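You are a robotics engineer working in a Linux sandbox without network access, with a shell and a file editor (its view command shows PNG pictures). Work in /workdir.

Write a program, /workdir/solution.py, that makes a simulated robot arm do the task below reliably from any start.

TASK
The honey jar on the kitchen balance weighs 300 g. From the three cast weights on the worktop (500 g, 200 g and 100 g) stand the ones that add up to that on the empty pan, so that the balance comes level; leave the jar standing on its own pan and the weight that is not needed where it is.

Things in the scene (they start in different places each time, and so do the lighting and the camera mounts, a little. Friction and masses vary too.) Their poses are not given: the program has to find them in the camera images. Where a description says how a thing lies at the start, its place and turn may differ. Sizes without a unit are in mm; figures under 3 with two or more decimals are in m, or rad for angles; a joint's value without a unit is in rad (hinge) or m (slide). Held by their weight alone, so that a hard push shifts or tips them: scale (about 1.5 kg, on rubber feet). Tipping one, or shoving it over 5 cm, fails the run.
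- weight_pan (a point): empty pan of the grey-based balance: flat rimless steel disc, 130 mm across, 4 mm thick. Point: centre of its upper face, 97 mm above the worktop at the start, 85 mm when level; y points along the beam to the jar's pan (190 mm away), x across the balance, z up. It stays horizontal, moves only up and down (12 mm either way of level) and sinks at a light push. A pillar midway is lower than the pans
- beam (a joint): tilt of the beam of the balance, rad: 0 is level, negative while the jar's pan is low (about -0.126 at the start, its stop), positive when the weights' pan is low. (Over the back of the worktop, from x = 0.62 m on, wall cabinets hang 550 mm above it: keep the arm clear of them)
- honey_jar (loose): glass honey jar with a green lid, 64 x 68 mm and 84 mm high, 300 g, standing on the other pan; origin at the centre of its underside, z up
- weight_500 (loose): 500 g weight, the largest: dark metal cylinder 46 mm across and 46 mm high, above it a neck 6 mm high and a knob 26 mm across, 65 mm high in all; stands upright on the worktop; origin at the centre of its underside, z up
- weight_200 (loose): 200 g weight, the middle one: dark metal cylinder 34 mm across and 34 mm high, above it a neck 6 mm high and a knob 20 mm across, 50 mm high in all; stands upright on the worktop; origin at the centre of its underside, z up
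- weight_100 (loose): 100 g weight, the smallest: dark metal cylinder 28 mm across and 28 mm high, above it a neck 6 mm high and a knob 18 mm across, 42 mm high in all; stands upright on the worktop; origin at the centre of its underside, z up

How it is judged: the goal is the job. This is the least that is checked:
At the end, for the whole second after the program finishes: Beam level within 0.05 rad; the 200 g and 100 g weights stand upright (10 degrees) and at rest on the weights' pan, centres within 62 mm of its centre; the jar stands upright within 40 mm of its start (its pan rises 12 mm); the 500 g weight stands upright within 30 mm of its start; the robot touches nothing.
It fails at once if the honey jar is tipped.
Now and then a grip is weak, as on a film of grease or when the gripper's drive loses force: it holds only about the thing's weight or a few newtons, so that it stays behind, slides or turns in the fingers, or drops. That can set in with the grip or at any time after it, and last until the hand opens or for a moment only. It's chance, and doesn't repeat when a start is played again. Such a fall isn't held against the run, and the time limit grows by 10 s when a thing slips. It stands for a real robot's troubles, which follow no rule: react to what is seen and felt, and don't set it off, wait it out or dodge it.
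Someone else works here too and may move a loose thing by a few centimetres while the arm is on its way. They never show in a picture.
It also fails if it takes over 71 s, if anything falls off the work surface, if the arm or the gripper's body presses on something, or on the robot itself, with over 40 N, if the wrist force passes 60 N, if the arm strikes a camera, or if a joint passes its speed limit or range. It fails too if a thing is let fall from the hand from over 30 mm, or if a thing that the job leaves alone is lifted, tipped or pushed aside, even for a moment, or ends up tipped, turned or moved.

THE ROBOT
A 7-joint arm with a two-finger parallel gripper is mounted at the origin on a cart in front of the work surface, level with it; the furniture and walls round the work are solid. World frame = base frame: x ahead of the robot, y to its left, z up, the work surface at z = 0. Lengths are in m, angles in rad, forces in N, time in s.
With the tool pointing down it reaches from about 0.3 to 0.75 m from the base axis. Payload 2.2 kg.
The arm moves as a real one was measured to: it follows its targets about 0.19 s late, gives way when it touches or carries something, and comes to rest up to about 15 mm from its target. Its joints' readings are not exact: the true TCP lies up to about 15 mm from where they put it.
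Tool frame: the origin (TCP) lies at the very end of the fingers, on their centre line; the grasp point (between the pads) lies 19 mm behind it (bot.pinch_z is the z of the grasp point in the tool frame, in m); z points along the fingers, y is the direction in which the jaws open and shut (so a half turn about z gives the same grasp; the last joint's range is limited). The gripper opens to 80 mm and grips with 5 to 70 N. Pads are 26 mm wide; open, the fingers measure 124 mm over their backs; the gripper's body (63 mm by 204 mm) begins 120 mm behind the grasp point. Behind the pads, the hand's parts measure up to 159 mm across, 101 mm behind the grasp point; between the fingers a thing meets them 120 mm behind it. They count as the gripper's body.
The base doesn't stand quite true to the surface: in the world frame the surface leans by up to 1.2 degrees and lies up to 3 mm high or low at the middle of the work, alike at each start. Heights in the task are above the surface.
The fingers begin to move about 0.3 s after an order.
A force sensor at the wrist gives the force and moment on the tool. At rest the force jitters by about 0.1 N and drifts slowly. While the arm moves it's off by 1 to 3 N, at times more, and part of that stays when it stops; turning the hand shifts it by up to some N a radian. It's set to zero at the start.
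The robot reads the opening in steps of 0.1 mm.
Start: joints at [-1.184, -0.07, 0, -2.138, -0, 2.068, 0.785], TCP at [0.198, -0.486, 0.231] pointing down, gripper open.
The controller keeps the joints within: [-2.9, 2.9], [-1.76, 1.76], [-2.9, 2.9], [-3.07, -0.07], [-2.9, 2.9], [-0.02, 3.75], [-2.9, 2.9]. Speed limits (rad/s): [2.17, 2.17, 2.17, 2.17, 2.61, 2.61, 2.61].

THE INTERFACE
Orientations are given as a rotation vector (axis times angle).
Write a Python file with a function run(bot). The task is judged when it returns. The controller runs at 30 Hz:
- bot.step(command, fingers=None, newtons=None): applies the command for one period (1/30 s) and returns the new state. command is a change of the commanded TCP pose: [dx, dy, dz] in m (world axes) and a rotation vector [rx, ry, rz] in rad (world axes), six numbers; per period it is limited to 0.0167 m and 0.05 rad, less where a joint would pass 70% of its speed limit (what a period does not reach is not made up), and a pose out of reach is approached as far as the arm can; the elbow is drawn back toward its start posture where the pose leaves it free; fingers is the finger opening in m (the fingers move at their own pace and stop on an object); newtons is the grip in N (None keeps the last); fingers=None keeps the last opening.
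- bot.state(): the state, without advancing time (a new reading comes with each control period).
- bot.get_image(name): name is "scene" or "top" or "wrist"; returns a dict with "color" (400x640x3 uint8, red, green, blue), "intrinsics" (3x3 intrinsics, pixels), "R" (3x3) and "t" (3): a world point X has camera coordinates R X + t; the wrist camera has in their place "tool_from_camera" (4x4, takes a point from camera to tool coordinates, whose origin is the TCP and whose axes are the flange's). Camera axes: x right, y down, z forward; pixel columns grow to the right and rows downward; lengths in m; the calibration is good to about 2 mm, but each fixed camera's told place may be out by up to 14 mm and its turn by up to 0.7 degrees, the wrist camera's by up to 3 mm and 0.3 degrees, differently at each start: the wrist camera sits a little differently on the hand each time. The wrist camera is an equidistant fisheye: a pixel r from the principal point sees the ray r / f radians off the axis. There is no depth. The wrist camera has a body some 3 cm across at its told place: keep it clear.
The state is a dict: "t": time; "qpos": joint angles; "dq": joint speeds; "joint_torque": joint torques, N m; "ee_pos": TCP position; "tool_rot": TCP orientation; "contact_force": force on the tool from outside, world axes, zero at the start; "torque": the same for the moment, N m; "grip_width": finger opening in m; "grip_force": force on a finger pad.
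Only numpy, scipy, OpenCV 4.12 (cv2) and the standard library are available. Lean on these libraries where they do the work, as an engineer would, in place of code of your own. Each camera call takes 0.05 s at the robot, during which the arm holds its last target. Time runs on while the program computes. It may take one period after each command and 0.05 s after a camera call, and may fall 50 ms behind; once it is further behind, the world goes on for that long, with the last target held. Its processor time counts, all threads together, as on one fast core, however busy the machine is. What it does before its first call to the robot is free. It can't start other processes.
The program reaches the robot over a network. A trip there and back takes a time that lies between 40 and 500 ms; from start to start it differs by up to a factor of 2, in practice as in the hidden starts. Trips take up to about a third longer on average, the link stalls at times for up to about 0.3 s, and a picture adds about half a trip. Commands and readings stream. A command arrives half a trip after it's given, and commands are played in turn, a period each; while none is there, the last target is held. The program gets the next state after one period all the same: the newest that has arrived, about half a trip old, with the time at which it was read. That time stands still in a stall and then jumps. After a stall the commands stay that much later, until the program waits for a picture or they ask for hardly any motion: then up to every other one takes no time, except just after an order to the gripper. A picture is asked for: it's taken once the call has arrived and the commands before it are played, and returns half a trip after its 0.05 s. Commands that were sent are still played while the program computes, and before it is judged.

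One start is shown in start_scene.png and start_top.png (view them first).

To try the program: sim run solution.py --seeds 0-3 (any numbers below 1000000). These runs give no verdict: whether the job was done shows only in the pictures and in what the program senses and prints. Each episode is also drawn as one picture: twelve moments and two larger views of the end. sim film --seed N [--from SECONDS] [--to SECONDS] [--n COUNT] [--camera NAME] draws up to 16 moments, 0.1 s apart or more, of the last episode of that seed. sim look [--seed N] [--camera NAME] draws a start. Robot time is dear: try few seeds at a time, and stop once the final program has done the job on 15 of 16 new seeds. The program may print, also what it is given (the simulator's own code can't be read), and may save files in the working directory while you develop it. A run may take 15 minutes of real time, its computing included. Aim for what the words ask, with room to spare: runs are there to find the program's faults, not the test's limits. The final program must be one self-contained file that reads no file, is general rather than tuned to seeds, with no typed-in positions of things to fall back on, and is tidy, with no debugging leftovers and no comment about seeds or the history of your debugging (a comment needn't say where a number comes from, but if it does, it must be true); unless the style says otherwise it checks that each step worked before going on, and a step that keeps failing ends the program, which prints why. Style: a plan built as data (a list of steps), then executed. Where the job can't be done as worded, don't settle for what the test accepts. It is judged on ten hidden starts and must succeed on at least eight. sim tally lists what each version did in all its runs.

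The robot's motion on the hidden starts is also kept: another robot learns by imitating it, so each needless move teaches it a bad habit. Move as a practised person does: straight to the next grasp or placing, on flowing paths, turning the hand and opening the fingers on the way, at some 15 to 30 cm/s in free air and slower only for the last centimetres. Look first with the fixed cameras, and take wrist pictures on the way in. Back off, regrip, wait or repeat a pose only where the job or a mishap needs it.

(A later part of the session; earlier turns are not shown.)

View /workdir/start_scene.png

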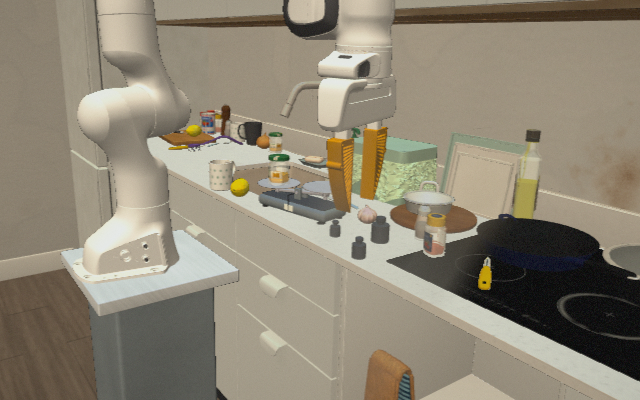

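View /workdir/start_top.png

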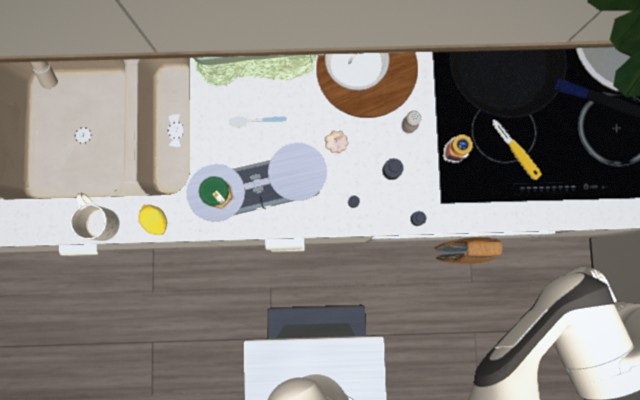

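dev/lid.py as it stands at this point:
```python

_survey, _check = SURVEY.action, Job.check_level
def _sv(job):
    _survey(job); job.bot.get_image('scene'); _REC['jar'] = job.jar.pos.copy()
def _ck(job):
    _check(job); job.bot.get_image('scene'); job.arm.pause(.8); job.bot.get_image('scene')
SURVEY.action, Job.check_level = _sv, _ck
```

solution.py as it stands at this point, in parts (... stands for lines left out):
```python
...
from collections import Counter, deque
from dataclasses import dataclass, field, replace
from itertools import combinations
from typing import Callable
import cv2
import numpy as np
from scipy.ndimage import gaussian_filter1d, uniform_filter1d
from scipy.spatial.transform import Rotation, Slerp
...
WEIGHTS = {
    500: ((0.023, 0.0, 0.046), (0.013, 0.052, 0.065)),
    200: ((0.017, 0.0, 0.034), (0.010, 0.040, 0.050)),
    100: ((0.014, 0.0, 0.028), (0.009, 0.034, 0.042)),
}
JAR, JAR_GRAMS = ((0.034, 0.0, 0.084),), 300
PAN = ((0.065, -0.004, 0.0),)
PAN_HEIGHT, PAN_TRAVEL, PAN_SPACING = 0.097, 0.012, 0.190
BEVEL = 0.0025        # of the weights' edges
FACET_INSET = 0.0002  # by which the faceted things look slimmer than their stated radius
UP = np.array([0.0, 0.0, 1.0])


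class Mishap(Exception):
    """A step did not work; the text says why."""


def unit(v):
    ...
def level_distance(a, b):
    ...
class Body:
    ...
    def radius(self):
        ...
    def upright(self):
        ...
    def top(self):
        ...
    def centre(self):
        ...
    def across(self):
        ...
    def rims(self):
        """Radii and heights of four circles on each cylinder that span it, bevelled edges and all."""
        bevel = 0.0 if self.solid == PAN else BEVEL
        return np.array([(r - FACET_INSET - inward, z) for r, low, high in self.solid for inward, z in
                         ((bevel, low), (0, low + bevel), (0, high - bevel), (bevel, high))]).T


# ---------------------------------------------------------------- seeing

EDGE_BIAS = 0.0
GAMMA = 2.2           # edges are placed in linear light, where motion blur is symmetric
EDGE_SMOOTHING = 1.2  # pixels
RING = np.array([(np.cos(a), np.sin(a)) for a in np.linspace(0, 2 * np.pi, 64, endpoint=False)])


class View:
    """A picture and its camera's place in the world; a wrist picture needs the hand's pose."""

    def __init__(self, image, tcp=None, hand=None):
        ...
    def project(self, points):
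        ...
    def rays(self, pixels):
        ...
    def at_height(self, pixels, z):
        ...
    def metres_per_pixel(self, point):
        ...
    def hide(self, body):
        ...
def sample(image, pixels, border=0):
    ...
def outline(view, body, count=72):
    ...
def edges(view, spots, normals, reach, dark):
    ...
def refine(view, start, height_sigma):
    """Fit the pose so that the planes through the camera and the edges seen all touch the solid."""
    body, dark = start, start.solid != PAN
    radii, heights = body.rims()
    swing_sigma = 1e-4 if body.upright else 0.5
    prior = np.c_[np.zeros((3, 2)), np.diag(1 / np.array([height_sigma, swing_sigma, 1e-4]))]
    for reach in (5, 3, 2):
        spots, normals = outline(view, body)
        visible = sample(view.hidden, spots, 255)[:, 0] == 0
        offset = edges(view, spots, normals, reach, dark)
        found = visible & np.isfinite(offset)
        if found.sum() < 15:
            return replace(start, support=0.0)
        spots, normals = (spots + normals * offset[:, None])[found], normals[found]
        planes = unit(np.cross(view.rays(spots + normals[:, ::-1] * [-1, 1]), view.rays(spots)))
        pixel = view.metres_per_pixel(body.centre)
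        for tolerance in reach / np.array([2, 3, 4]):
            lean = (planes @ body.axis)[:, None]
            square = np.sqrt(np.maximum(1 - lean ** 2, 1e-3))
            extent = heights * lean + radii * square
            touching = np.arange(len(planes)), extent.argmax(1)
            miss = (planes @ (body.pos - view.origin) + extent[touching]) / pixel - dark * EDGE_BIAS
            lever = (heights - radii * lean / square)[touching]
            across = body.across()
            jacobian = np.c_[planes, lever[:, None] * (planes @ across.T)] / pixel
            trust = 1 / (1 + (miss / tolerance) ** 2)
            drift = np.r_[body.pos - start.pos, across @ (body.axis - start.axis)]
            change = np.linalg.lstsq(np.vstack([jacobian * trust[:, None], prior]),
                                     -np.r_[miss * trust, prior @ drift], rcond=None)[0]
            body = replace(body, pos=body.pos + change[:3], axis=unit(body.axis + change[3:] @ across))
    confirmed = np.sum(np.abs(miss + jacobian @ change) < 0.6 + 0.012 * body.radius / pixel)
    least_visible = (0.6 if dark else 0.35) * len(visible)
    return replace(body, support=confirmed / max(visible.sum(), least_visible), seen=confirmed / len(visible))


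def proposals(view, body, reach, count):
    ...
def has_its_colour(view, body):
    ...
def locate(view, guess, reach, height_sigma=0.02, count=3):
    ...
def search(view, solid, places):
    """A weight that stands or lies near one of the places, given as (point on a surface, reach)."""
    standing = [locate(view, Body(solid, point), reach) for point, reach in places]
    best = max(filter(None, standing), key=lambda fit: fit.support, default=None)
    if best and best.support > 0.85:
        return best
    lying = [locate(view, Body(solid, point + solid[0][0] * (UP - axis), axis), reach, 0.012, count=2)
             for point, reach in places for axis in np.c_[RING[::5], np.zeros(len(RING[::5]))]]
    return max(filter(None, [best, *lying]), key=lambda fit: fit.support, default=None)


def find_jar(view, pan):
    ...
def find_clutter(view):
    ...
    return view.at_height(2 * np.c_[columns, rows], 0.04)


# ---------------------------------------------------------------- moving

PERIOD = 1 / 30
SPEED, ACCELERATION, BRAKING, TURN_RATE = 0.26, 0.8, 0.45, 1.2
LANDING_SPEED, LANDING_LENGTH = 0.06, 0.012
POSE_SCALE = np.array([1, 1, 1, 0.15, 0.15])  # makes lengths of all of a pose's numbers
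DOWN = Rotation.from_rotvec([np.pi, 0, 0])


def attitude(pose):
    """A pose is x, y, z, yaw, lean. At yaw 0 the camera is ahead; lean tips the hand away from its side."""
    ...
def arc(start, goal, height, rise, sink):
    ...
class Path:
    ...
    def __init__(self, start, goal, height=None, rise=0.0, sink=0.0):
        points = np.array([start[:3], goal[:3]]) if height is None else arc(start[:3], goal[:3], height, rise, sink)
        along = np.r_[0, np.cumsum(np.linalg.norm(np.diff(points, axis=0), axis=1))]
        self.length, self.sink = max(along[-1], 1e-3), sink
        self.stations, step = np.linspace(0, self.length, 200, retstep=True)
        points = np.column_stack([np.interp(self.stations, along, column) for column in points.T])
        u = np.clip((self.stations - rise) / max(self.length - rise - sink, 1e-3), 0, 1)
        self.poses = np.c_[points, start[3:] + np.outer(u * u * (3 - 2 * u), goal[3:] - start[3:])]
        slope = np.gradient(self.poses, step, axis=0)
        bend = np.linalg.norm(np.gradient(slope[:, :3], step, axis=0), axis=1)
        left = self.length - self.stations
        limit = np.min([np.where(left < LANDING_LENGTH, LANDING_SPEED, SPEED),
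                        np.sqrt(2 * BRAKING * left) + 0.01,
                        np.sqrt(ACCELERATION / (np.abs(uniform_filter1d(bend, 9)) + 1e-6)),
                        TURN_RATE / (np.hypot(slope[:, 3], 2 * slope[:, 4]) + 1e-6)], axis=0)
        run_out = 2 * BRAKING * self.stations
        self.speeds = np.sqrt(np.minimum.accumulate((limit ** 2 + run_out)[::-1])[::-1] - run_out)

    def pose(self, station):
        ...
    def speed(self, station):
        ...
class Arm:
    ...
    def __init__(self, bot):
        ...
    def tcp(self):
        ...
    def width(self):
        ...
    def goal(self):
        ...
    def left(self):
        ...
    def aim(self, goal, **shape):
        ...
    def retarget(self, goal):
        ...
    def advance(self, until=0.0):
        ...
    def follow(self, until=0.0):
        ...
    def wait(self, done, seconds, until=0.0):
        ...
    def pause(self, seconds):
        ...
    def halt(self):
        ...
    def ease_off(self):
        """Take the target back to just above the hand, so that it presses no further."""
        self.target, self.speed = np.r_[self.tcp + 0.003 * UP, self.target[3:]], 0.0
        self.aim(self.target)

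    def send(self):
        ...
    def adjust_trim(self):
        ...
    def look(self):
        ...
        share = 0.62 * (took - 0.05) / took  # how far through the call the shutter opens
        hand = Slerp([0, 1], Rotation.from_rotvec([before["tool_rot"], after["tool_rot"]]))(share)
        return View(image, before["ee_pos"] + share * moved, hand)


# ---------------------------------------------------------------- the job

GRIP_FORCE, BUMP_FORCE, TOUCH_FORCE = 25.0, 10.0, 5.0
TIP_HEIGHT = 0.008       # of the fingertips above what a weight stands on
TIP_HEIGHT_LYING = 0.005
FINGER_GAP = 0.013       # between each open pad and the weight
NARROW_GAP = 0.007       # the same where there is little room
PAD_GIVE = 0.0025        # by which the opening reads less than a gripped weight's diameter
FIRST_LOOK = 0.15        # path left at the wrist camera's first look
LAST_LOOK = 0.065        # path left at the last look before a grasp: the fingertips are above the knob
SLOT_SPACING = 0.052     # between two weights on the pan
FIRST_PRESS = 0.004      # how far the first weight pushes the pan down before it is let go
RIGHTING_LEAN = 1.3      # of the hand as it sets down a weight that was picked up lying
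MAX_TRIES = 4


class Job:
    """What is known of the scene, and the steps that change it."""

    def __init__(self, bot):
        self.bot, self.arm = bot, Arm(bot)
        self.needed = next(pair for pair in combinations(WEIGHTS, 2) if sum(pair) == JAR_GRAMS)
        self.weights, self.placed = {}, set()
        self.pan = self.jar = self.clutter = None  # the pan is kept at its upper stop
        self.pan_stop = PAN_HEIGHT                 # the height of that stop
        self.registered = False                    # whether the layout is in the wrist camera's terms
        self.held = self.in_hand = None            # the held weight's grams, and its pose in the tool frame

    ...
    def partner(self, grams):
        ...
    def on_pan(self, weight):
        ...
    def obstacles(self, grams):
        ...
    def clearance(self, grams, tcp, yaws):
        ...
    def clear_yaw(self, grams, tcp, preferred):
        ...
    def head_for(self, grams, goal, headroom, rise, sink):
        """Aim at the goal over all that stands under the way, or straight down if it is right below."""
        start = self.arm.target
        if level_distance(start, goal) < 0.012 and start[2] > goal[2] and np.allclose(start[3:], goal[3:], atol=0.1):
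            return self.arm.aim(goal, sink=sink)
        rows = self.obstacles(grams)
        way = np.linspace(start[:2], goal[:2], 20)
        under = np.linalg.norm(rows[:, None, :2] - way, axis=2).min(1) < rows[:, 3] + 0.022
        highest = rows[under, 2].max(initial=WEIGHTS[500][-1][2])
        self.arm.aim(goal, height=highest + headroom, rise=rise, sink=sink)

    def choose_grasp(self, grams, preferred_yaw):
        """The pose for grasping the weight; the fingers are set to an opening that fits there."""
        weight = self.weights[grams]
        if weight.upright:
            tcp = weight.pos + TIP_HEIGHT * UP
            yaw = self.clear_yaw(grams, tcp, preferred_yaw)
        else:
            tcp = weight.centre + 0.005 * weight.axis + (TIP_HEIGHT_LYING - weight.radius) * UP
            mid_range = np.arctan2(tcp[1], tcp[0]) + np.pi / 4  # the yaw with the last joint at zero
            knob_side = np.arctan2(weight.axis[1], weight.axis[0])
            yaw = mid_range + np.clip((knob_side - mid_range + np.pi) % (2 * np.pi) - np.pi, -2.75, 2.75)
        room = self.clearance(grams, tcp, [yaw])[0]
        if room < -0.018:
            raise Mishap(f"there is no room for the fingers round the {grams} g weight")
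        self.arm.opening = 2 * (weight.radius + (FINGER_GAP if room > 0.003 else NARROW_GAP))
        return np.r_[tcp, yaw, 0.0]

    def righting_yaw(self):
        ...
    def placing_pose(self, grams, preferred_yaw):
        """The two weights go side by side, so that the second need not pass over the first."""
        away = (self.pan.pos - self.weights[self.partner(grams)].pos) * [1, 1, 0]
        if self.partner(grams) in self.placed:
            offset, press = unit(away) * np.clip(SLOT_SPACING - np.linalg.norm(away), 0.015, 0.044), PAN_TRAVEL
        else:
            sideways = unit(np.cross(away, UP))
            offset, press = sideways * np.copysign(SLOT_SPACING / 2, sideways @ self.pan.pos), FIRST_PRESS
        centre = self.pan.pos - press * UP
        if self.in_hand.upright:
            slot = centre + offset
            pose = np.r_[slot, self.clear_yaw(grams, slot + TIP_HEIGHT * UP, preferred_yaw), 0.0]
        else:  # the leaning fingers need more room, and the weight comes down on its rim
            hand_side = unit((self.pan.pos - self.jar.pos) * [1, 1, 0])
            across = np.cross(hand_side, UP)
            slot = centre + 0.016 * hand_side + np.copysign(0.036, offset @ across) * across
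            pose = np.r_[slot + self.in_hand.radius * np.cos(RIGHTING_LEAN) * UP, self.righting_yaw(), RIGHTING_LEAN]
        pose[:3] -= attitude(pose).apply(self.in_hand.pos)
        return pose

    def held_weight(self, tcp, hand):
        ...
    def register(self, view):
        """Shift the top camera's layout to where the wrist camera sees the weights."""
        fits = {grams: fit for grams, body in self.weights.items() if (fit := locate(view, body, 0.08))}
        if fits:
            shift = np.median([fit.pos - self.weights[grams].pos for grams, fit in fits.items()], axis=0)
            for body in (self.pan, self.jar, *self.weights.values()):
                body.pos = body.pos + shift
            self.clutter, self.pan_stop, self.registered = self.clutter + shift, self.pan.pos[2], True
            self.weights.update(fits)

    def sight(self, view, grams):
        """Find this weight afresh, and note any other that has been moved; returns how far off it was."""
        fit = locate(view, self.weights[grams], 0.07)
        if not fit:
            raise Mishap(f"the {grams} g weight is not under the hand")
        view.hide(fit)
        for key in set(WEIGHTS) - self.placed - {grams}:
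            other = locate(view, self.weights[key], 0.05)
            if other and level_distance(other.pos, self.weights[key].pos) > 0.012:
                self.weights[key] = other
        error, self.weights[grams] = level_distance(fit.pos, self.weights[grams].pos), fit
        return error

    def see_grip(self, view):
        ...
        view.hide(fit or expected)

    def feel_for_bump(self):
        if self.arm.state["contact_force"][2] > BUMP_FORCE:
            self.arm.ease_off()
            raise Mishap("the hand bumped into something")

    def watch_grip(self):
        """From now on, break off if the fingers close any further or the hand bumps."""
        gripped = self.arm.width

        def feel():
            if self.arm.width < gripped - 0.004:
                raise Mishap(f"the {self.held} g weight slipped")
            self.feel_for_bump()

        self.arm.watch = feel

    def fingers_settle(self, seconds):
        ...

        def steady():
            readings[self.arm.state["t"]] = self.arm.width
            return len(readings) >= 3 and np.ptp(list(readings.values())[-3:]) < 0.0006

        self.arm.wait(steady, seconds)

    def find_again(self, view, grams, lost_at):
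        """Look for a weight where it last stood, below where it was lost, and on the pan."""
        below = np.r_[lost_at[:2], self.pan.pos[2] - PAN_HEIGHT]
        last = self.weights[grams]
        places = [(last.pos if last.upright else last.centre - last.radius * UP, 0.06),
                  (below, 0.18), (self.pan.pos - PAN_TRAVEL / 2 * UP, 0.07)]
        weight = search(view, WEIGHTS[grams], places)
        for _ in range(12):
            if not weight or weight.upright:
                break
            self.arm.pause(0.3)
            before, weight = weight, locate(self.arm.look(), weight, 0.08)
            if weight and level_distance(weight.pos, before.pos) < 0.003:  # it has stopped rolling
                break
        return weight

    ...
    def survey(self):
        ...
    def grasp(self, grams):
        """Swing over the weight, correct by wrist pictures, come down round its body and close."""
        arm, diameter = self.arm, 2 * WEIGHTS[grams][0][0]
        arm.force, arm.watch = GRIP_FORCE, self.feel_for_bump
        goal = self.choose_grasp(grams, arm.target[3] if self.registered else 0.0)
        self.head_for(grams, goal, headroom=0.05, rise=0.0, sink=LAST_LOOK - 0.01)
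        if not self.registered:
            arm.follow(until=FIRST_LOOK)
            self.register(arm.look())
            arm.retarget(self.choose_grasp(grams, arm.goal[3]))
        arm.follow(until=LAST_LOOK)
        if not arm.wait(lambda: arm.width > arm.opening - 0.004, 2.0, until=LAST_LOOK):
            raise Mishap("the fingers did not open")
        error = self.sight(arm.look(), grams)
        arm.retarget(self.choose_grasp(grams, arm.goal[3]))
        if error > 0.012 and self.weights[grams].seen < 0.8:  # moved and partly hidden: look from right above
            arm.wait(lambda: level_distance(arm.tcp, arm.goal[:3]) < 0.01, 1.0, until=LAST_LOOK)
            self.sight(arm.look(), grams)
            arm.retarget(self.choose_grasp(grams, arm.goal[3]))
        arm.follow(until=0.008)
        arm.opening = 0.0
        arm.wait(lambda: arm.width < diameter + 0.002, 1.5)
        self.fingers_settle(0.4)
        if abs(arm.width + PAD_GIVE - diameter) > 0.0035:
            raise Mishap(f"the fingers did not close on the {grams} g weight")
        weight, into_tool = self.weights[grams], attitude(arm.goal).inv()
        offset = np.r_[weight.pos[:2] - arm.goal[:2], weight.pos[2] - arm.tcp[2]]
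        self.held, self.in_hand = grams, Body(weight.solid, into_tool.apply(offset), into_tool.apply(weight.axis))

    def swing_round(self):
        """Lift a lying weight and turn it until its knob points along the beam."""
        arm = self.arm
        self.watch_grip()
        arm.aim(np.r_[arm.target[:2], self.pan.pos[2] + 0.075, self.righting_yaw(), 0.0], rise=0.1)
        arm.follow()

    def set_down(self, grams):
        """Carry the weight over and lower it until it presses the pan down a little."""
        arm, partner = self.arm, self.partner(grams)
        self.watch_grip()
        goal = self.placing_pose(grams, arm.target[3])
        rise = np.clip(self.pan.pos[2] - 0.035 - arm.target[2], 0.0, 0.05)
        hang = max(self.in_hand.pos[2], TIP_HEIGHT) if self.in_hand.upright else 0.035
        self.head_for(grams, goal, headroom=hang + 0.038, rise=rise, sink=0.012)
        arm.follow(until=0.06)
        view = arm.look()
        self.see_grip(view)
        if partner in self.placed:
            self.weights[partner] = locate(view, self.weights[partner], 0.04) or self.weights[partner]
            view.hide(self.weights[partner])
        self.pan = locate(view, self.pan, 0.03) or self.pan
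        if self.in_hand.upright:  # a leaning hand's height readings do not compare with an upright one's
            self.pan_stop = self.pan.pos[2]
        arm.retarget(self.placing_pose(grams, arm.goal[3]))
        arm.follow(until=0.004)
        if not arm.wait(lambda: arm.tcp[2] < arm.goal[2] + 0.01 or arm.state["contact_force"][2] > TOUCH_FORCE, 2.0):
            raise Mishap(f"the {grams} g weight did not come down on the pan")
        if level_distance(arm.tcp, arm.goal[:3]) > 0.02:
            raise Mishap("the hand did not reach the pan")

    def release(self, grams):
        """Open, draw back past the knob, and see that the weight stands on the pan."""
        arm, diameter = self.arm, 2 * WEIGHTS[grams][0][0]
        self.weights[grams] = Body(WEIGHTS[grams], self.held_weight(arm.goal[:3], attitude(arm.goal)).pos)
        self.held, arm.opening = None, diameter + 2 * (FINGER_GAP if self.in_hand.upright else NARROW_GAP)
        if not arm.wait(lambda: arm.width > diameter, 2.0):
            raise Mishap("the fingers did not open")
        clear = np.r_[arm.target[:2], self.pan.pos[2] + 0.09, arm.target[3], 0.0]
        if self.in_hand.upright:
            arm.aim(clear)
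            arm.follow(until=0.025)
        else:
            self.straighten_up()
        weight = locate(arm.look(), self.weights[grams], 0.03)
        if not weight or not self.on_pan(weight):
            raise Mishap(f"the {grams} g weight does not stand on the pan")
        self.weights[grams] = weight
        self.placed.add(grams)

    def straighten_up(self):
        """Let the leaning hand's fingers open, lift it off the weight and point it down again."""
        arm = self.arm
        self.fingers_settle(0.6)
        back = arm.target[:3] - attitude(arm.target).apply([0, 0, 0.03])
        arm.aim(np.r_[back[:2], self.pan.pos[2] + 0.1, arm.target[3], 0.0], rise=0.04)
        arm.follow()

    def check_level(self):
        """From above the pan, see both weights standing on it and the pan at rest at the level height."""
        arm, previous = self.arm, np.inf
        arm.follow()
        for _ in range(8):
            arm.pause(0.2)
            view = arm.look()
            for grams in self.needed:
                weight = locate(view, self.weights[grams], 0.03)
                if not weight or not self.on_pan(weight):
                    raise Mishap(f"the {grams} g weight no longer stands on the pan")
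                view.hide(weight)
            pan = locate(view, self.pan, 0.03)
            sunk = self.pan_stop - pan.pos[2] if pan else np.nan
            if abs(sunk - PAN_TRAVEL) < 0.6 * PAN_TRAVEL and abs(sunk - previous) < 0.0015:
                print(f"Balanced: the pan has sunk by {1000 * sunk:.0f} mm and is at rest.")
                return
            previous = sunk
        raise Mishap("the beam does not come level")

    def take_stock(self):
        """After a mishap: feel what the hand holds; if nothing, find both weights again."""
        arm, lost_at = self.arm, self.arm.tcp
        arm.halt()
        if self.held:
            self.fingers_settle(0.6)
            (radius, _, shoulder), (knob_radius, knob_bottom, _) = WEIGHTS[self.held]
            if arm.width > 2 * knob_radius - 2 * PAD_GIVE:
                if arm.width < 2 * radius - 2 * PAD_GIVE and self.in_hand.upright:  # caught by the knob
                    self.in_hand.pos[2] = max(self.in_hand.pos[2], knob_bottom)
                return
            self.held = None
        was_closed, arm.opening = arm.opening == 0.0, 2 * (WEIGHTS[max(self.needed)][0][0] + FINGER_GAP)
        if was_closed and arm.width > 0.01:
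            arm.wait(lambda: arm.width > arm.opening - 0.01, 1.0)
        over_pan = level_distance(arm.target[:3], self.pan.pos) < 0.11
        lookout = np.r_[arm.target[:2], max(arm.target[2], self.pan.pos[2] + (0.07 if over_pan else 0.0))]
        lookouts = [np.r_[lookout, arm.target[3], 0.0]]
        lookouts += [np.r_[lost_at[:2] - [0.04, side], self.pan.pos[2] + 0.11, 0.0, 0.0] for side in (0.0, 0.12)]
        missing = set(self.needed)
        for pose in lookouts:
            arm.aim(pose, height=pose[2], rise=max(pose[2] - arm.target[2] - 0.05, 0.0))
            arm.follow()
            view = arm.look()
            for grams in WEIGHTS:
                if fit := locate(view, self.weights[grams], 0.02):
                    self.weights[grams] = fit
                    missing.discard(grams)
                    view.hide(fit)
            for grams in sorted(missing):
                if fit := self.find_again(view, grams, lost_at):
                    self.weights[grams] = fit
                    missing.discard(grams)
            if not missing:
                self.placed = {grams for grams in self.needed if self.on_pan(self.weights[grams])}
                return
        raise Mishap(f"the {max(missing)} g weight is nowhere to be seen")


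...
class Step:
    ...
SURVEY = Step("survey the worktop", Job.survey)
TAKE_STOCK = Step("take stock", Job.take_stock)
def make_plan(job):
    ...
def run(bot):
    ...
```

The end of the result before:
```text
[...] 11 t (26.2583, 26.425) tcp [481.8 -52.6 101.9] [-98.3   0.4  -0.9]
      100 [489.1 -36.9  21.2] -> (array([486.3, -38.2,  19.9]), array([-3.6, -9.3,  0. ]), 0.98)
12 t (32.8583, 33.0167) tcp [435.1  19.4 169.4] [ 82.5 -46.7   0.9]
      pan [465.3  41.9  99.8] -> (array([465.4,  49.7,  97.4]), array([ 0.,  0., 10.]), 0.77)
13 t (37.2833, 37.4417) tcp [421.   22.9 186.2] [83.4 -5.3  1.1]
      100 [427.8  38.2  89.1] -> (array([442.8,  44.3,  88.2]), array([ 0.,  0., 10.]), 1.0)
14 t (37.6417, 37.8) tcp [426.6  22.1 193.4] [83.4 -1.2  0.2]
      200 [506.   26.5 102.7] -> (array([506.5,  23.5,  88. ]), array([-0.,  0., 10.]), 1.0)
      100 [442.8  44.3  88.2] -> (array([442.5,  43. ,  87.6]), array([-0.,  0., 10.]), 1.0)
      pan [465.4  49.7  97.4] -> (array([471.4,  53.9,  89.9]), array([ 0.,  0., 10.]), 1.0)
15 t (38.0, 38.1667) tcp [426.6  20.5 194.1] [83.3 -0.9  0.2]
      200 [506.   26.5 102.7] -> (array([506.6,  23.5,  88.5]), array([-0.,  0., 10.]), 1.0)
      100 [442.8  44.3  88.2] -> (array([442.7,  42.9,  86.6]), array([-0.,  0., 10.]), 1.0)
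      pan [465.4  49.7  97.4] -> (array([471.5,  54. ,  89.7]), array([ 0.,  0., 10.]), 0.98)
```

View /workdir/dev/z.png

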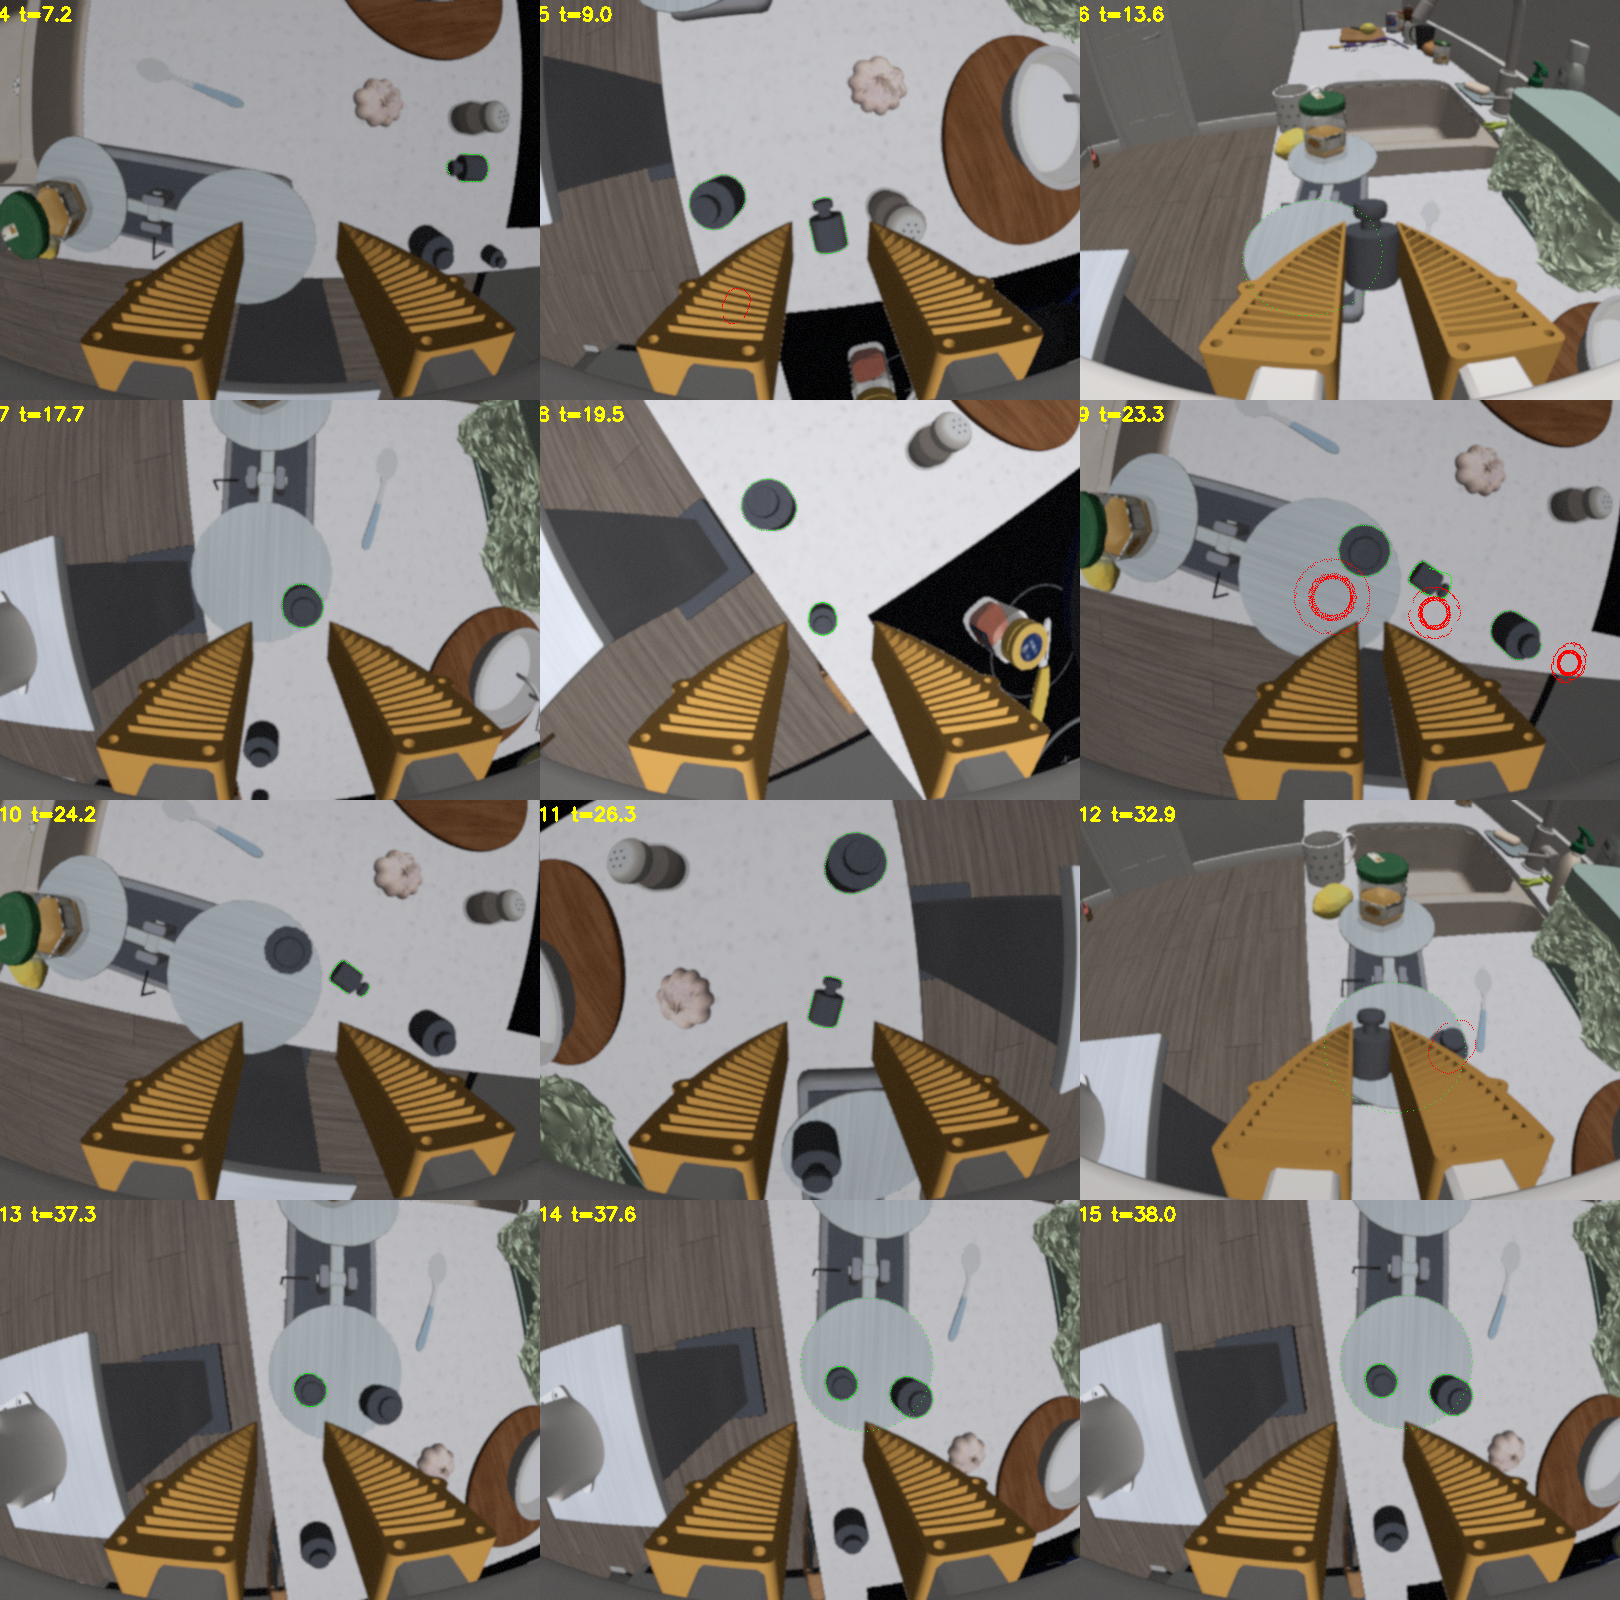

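```bash
cd /workdir; python3 - <<'E'
s=open('solution.py').read()
def rep(a,b):
    global s
    assert s.count(a)==1,a
    s=s.replace(a,b)
rep("EDGE_BIAS = 0.0\n","");rep(" - dark * EDGE_BIAS","");rep("EDGE_SMOOTHING = 1.2","EDGE_SMOOTHING = 1.4")
rep('''BEVEL = 0.0025        # of the weights' edges
FACET_INSET = 0.0002  # by which the faceted things look slimmer than their stated radius
''','''BEVEL = 0.0025   # of the weights' edges
FACETED = 0.993  # share of their stated radius that the faceted things show
''')
rep("(r - FACET_INSET - inward, z)","(FACETED * r - inward, z)")
rep("    return max(filter(None, [best, *lying]), key=lambda fit: fit.support, default=None)","    sure = [fit for fit in (best, *lying) if fit and fit.support > 0.75]\n    return max(sure, key=lambda fit: fit.support, default=None)")
rep("LANDING_SPEED, LANDING_LENGTH = 0.06, 0.012","SINKING_SPEED, LANDING_SPEED, LANDING_LENGTH = 0.16, 0.06, 0.012")
rep("np.where(left < LANDING_LENGTH, LANDING_SPEED, SPEED)","np.select([left < LANDING_LENGTH, left < 1.2 * sink], [LANDING_SPEED, SINKING_SPEED], SPEED)")
rep("self.tcp + 0.003 * UP","self.tcp + 0.005 * UP")
rep("25.0, 10.0, 5.0","25.0, 10.0, 6.5")
rep("TIP_HEIGHT = 0.008","TIP_HEIGHT = 0.010")
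rep("FIRST_LOOK = 0.15 ","FIRST_LOOK = 0.175")
rep("LAST_LOOK = 0.065 ","LAST_LOOK = 0.062 ")
rep("MAX_TRIES = 4\n","")
rep("headroom=0.05, rise=0.0, sink=LAST_LOOK - 0.01","headroom=0.065, rise=0.0, sink=LAST_LOOK + 0.02")
rep("        self.pan_stop = PAN_HEIGHT                 # the height of that stop\n","        self.pan_heights = []                      # the readings of that stop's height so far\n")
rep("            self.clutter, self.pan_stop, self.registered = self.clutter + shift, self.pan.pos[2], True\n","            self.clutter, self.registered = self.clutter + shift, True\n            self.note_pan_height(self.pan.pos[2])\n")
rep("self.pan_stop - pan.pos[2]","self.pan.pos[2] - pan.pos[2]")
rep('''    def sight(self''','''    def note_pan_height(self, height):
        self.pan_heights.append(height)
        self.pan.pos[2] = np.mean(self.pan_heights)

    def sight(self''')
rep('''        self.pan = locate(view, self.pan, 0.03) or self.pan
        if self.in_hand.upright:  # a leaning hand's height readings do not compare with an upright one's
            self.pan_stop = self.pan.pos[2]
''','''        if pan := locate(view, self.pan, 0.03):
            self.pan.pos[:2] = pan.pos[:2]
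            if self.in_hand.upright and view.tcp[2] > goal[2] + 0.025:
                self.note_pan_height(pan.pos[2])
''')
rep('''        self.weights[grams] = weight
        self.placed.add(grams)
''','''        if not self.placed:
            self.note_pan_height(weight.pos[2])
        self.weights[grams] = weight
        self.placed.add(grams)
''')
rep("slot = centre + 0.016 * hand_side + np.copysign(0.036, offset @ across) * across","slot = centre + 0.006 * hand_side + np.copysign(0.033, offset @ across) * across")
rep("np.r_[slot + self.in_hand.radius * np.cos(RIGHTING_LEAN) * UP, self","np.r_[slot, self")
rep("else:  # the leaning fingers need more room, and the weight comes down on its rim","else:  # the leaning fingers need more room")
rep("or straight down if it is right below","or straight at it if it is right below")
rep(" and start[2] > goal[2] and np.allclose"," and np.allclose")
rep('''    def watch_grip(self):''','''    def feel_for_surface(self, weight):
        """Fingertips that meet what the weight rests on have arrived; any other touch is a bump."""
        arm = self.arm
        if arm.state["contact_force"][2] > TOUCH_FORCE and arm.tcp[2] < weight.centre[2]:
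            weight.pos[2] = arm.tcp[2] + (0.0 if weight.upright else weight.radius)
            arm.ease_off()
        else:
            self.feel_for_bump()

    def watch_grip(self):''')
a=s.index("        arm.follow(until=0.008)");b=s.index("        offset = np.r_[weight.pos[:2]")
s=s[:a]+'''        weight = self.weights[grams]
        arm.watch = lambda: self.feel_for_surface(weight)
        arm.follow(until=0.008)
        self.close_on(grams)
        into_tool = attitude(arm.goal).inv()
'''+s[b:]
rep('''    def find_again(''','''    def close_on(self, grams):
        """Shut the fingers on the weight's body; a grip that feels weak is opened and taken again."""
        arm, diameter = self.arm, 2 * WEIGHTS[grams][0][0]
        for _ in range(3):
            arm.opening = 0.0
            arm.wait(lambda: arm.width < diameter + 0.002, 1.5)
            self.fingers_settle(0.4)
            if abs(arm.width + PAD_GIVE - diameter) > 0.004:
                raise Mishap(f"the fingers did not close on the {grams} g weight")
            if arm.wait(lambda: arm.state["grip_force"] > GRIP_FORCE / 2, 0.2):
                return
            arm.opening = diameter + 2 * NARROW_GAP
            arm.wait(lambda: arm.width > diameter + NARROW_GAP, 1.0)
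        raise Mishap(f"the grip on the {grams} g weight stays weak")

    def find_again(''')
rep('''        arm, diameter = self.arm, 2 * WEIGHTS[grams][0][0]
        arm.force, arm.watch''','''        arm = self.arm
        arm.force, arm.watch''')
rep('''    def swing_round(self):
        """Lift a lying weight and turn it until its knob points along the beam."""
        arm = self.arm
        self.watch_grip()''','''    def swing_round(self, grams):
        """Lift a lying weight and turn it until its knob points along the beam."""
        arm = self.arm
        self.watch_grip(grams)''')
rep("        self.watch_grip()\n","        self.watch_grip(grams)\n");rep("def watch_grip(self):","def watch_grip(self, grams):");rep("the {self.held} g weight slipped","the {grams} g weight slipped")
a=s.index("    def take_stock(self):")
s=s[:a]+'''    def take_stock(self, *concerned):
        """After a mishap: feel what the hand holds; if nothing, find the weights concerned again."""
        arm, lost_at = self.arm, self.arm.tcp
        arm.halt()
        if self.still_holding():
            return
        was_closing = arm.opening == 0.0
        self.held, arm.opening = None, 2 * (WEIGHTS[max(self.needed)][0][0] + FINGER_GAP)
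        if was_closing and arm.width > 0.01:  # the fingers are round something: let them come free of it
            arm.pause(0.4)
            arm.wait(lambda: arm.width > arm.opening - 0.015, 1.0)
        missing = set(concerned or self.needed)
        for pose in self.lookouts(lost_at):
            arm.aim(pose, height=pose[2], rise=max(pose[2] - arm.target[2] - 0.05, 0.0))
            arm.follow()
            view = arm.look()
            for grams, last in self.weights.items():
                if (fit := locate(view, last, 0.02)) and fit.support > 0.75:
                    self.weights[grams] = fit
                    missing.discard(grams)
                    view.hide(fit)
            for grams in sorted(missing):
                if fit := self.find_again(view, grams, lost_at):
                    self.weights[grams] = fit
                    missing.discard(grams)
            if not missing:
                self.placed = {grams for grams in self.needed if self.on_pan(self.weights[grams])}
                return
        raise Mishap(f"the {max(missing)} g weight is nowhere to be seen")


# ---------------------------------------------------------------- the plan

@dataclass
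class Step:
    name: str
    action: Callable
    weights: tuple = ()  # the action's arguments
    tries: int = 4


def make_plan(job):
    """The steps that remain, from what is known now; a weight already in the hand comes first."""
    plan = [] if job.pan else [Step("survey the worktop", Job.survey)]
    for grams in sorted(set(job.needed) - job.placed, key=lambda grams: (grams != job.held, -grams)):
        if grams != job.held:
            plan.append(Step(f"grasp {grams} g", Job.grasp, (grams,)))
            if job.pan and not job.weights[grams].upright:
                plan.append(Step(f"swing {grams} g round", Job.swing_round, (grams,)))
        plan.append(Step(f"set down {grams} g", Job.set_down, (grams,)))
        plan.append(Step(f"release {grams} g", Job.release, (grams,)))
    return plan + [Step("check the beam", Job.check_level, tries=2)]


def run(bot):
    job, failures = Job(bot), Counter()
    plan = make_plan(job)
    while plan:
        step = plan.pop(0)
        try:
            step.action(job, *step.weights)
            if step.action is Job.take_stock:
                plan = make_plan(job)
        except Mishap as why:
            print(f"{step.name}: {why}")
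            failures[step.name] += 1
            if failures[step.name] == step.tries:
                print(f"Giving up: '{step.name}' has failed {step.tries} times.")
                break
            plan = [Step("take stock", Job.take_stock, step.weights, tries=2)] if job.pan else make_plan(job)
        finally:
            job.arm.watch = None
    job.arm.halt()
'''
rep('''    def find_again(''','''    def still_holding(self):
        """Whether a weight is still in the hand, be it only by its knob."""
        if not self.held:
            return False
        self.fingers_settle(0.6)
        (radius, _, _), (knob_radius, knob_bottom, _) = WEIGHTS[self.held]
        if self.in_hand.upright and self.arm.width < 2 * (radius - PAD_GIVE):
            self.in_hand.pos[2] = max(self.in_hand.pos[2], knob_bottom)
        return self.arm.width > 2 * knob_radius - 3 * PAD_GIVE

    def lookouts(self, lost_at):
        """Poses to search from: first right above where the hand is, then higher and further back."""
        here, pan = self.arm.target, self.pan.pos
        safe_height = pan[2] + (0.07 if level_distance(here[:3], pan) < 0.11 else 0.01)
        towards_jar = unit((self.jar.pos - pan)[:2])
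        return [np.r_[here[:2], max(here[2], safe_height), here[3], 0.0],
                *(np.r_[lost_at[:2] - [0.04, 0] - back * towards_jar, pan[2] + 0.11, 0.0, 0.0] for back in (0, 0.12))]

    def find_again(''')
open('solution.py','w').write(s)
E
sed -i 's/_survey, _check = SURVEY.action,/_survey, _check = Job.survey,/; s/^SURVEY.action,/Job.survey,/' dev/lid.py
for s in $(seq 100 139); do sim look --seed $s --camera top; done | awk '{print $2}' > dev/tops.txt
cat > dev/t7.py <<'E'
import pickle,sys
sys.path.insert(0,'.')
from solution import *
np.set_printoptions(precision=0,suppress=True,linewidth=200)
d=pickle.load(open('data/cap3.pkl','rb'));T=[]
for f in open('dev/tops.txt').read().split():
    im=cv2.imread(f)[:,:,::-1].copy();top=dict(d['top'],color=im)
    class B:
        state=lambda s:d['s']
        get_image=lambda s,n:top
    j=Job(B())
    try: j.survey()
    except Mishap as e: print(f,e);continue
    P=[j.choose_grasp(g,0) for g in (200,100)]
    print(f[-7:],[round(float(b.support),2) for b in (*j.weights.values(),j.pan)],[(round(np.degrees(p[3])),round(1e3*j.clearance(g,p[:3],[p[3]])[0])) for g,p in zip((200,100),P)],j.pan.pos*1e3,round(np.degrees(j.righting_yaw())))
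    v=View(top)
    for b,c in zip((*j.weights.values(),j.pan,j.jar),((255,0,0),(0,200,0),(0,0,255),(255,0,255),(0,255,255))): cv2.polylines(im,[outline(v,b)[0].astype(np.int32)],True,c,1)
    T.append(im[90:260,160:470,::-1])
cv2.imwrite('dev/z.png',np.vstack([np.hstack(T[i:i+5]) for i in range(0,len(T)-4,5)]))
E
python3 dev/t7.py
```

View /workdir/dev/z.png

```text
k_5.png [1.0, 1.0, 1.0, 0.93] [(41, 17), (7, 17)] [454.  -0.  97.] 73
k_6.png [1.0, 1.0, 1.0, 0.93] [(32, 17), (1, 17)] [476.  23.  97.] 96
k_7.png [1.0, 1.0, 1.0, 0.93] [(-45, 17), (1, 17)] [503. -20.  97.] 84
k_8.png [1.0, 1.0, 1.0, 0.89] [(-1, 17), (-1, 17)] [518.  28.  97.] 101
k_9.png [0.99, 1.0, 1.0, 0.78] [(-1, 17), (-1, 17)] [527.  39.  97.] 79
_10.png [1.0, 1.0, 1.0, 0.89] [(-18, 17), (50, 17)] [512.  43.  97.] 96
_11.png [1.0, 1.0, 1.0, 0.78] [(17, 17), (-1, 17)] [510.  59.  97.] 90
_12.png [1.0, 1.0, 1.0, 0.92] [(-9, 17), (19, 17)] [481. -23.  97.] 90
/workdir/pics/look_13.png the empty pan is not in the top picture
/workdir/pics/look_14.png the empty pan is not in the top picture
_15.png [1.0, 1.0, 1.0, 0.88] [(1, 17), (40, 17)] [469. 207.  97.] -107
/workdir/pics/look_16.png the empty pan is not in the top picture
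_17.png [1.0, 1.0, 1.0, 0.92] [(9, 17), (14, 17)] [456.  -9.  97.] 73
_18.png [1.0, 1.0, 1.0, 0.88] [(-24, 17), (-1, 17)] [539.  -9.  97.] 96
_19.png [1.0, 1.0, 1.0, 0.83] [(25, 17), (5, 17)] [496. -51.  97.] 96
_20.png [1.0, 1.0, 1.0, 0.86] [(1, 17), (1, 17)] [473.  46.  97.] 96
_21.png [1.0, 1.0, 1.0, 0.94] [(-1, 17), (40, 17)] [470. 244.  97.] 101
_22.png [1.0, 1.0, 1.0, 0.83] [(-1, 17), (-37, 17)] [494.  -4.  97.] 90
_23.png [1.0, 1.0, 1.0, 0.9] [(0, 17), (-1, 17)] [487.  45.  97.] 73
_24.png [1.0, 1.0, 1.0, 0.89] [(1, 17), (27, 17)] [488.  61.  97.] 79
_25.png [1.0, 1.0, 1.0, 0.86] [(-5, 17), (-46, 17)] [565. -20.  97.] 96
_26.png [1.0, 1.0, 1.0, 0.9] [(-45, 17), (1, 17)] [543.  37.  97.] 96
_27.png [1.0, 1.0, 1.0, 0.83] [(0, 17), (0, 17)] [528. 201.  97.] 0
_28.png [1.0, 1.0, 1.0, 0.65] [(-69, 17), (2, 17)] [525.  55.  97.] 84
_29.png [1.0, 1.0, 1.0, 0.94] [(1, 17), (-1, 17)] [499. -16.  97.] 96
_30.png [1.0, 1.0, 1.0, 0.85] [(0, 17), (-42, 17)] [529.   7.  97.] 79
/workdir/pics/look_31.png the empty pan is not in the top picture
_32.png [1.0, 1.0, 1.0, 0.83] [(46, 17), (-1, 17)] [503. 196.  97.] 6
_33.png [1.0, 1.0, 1.0, 0.71] [(-51, 17), (1, 17)] [474.  54.  97.] 84
/workdir/pics/look_34.png the empty pan is not in the top picture
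_35.png [1.0, 1.0, 1.0, 0.83] [(1, 17), (0, 17)] [543.  59.  97.] 90
_36.png [1.0, 1.0, 1.0, 0.92] [(-48, 17), (-51, 17)] [483.  26.  97.] 79
_37.png [1.0, 1.0, 1.0, 0.94] [(-9, 17), (-13, 17)] [507.  35.  97.] 96
_38.png [1.0, 1.0, 1.0, 0.9] [(0, 17), (1, 17)] [522.  43.  97.] 90
/workdir/pics/look_39.png the empty pan is not in the top picture
_40.png [1.0, 1.0, 1.0, 0.9] [(-30, 17), (51, 17)] [518.  15.  97.] 107
_41.png [1.0, 1.0, 1.0, 0.88] [(-1, 17), (0, 17)] [451.  29.  97.] 84
_42.png [1.0, 1.0, 1.0, 0.64] [(11, 17), (69, 17)] [493.  23.  97.] 96
_43.png [1.0, 1.0, 1.0, 0.89] [(-25, 17), (-30, 17)] [536.  36.  97.] 101
_44.png [1.0, 1.0, 1.0, 0.92] [(-4, 17), (28, 17)] [483. -33.  97.] 79
```

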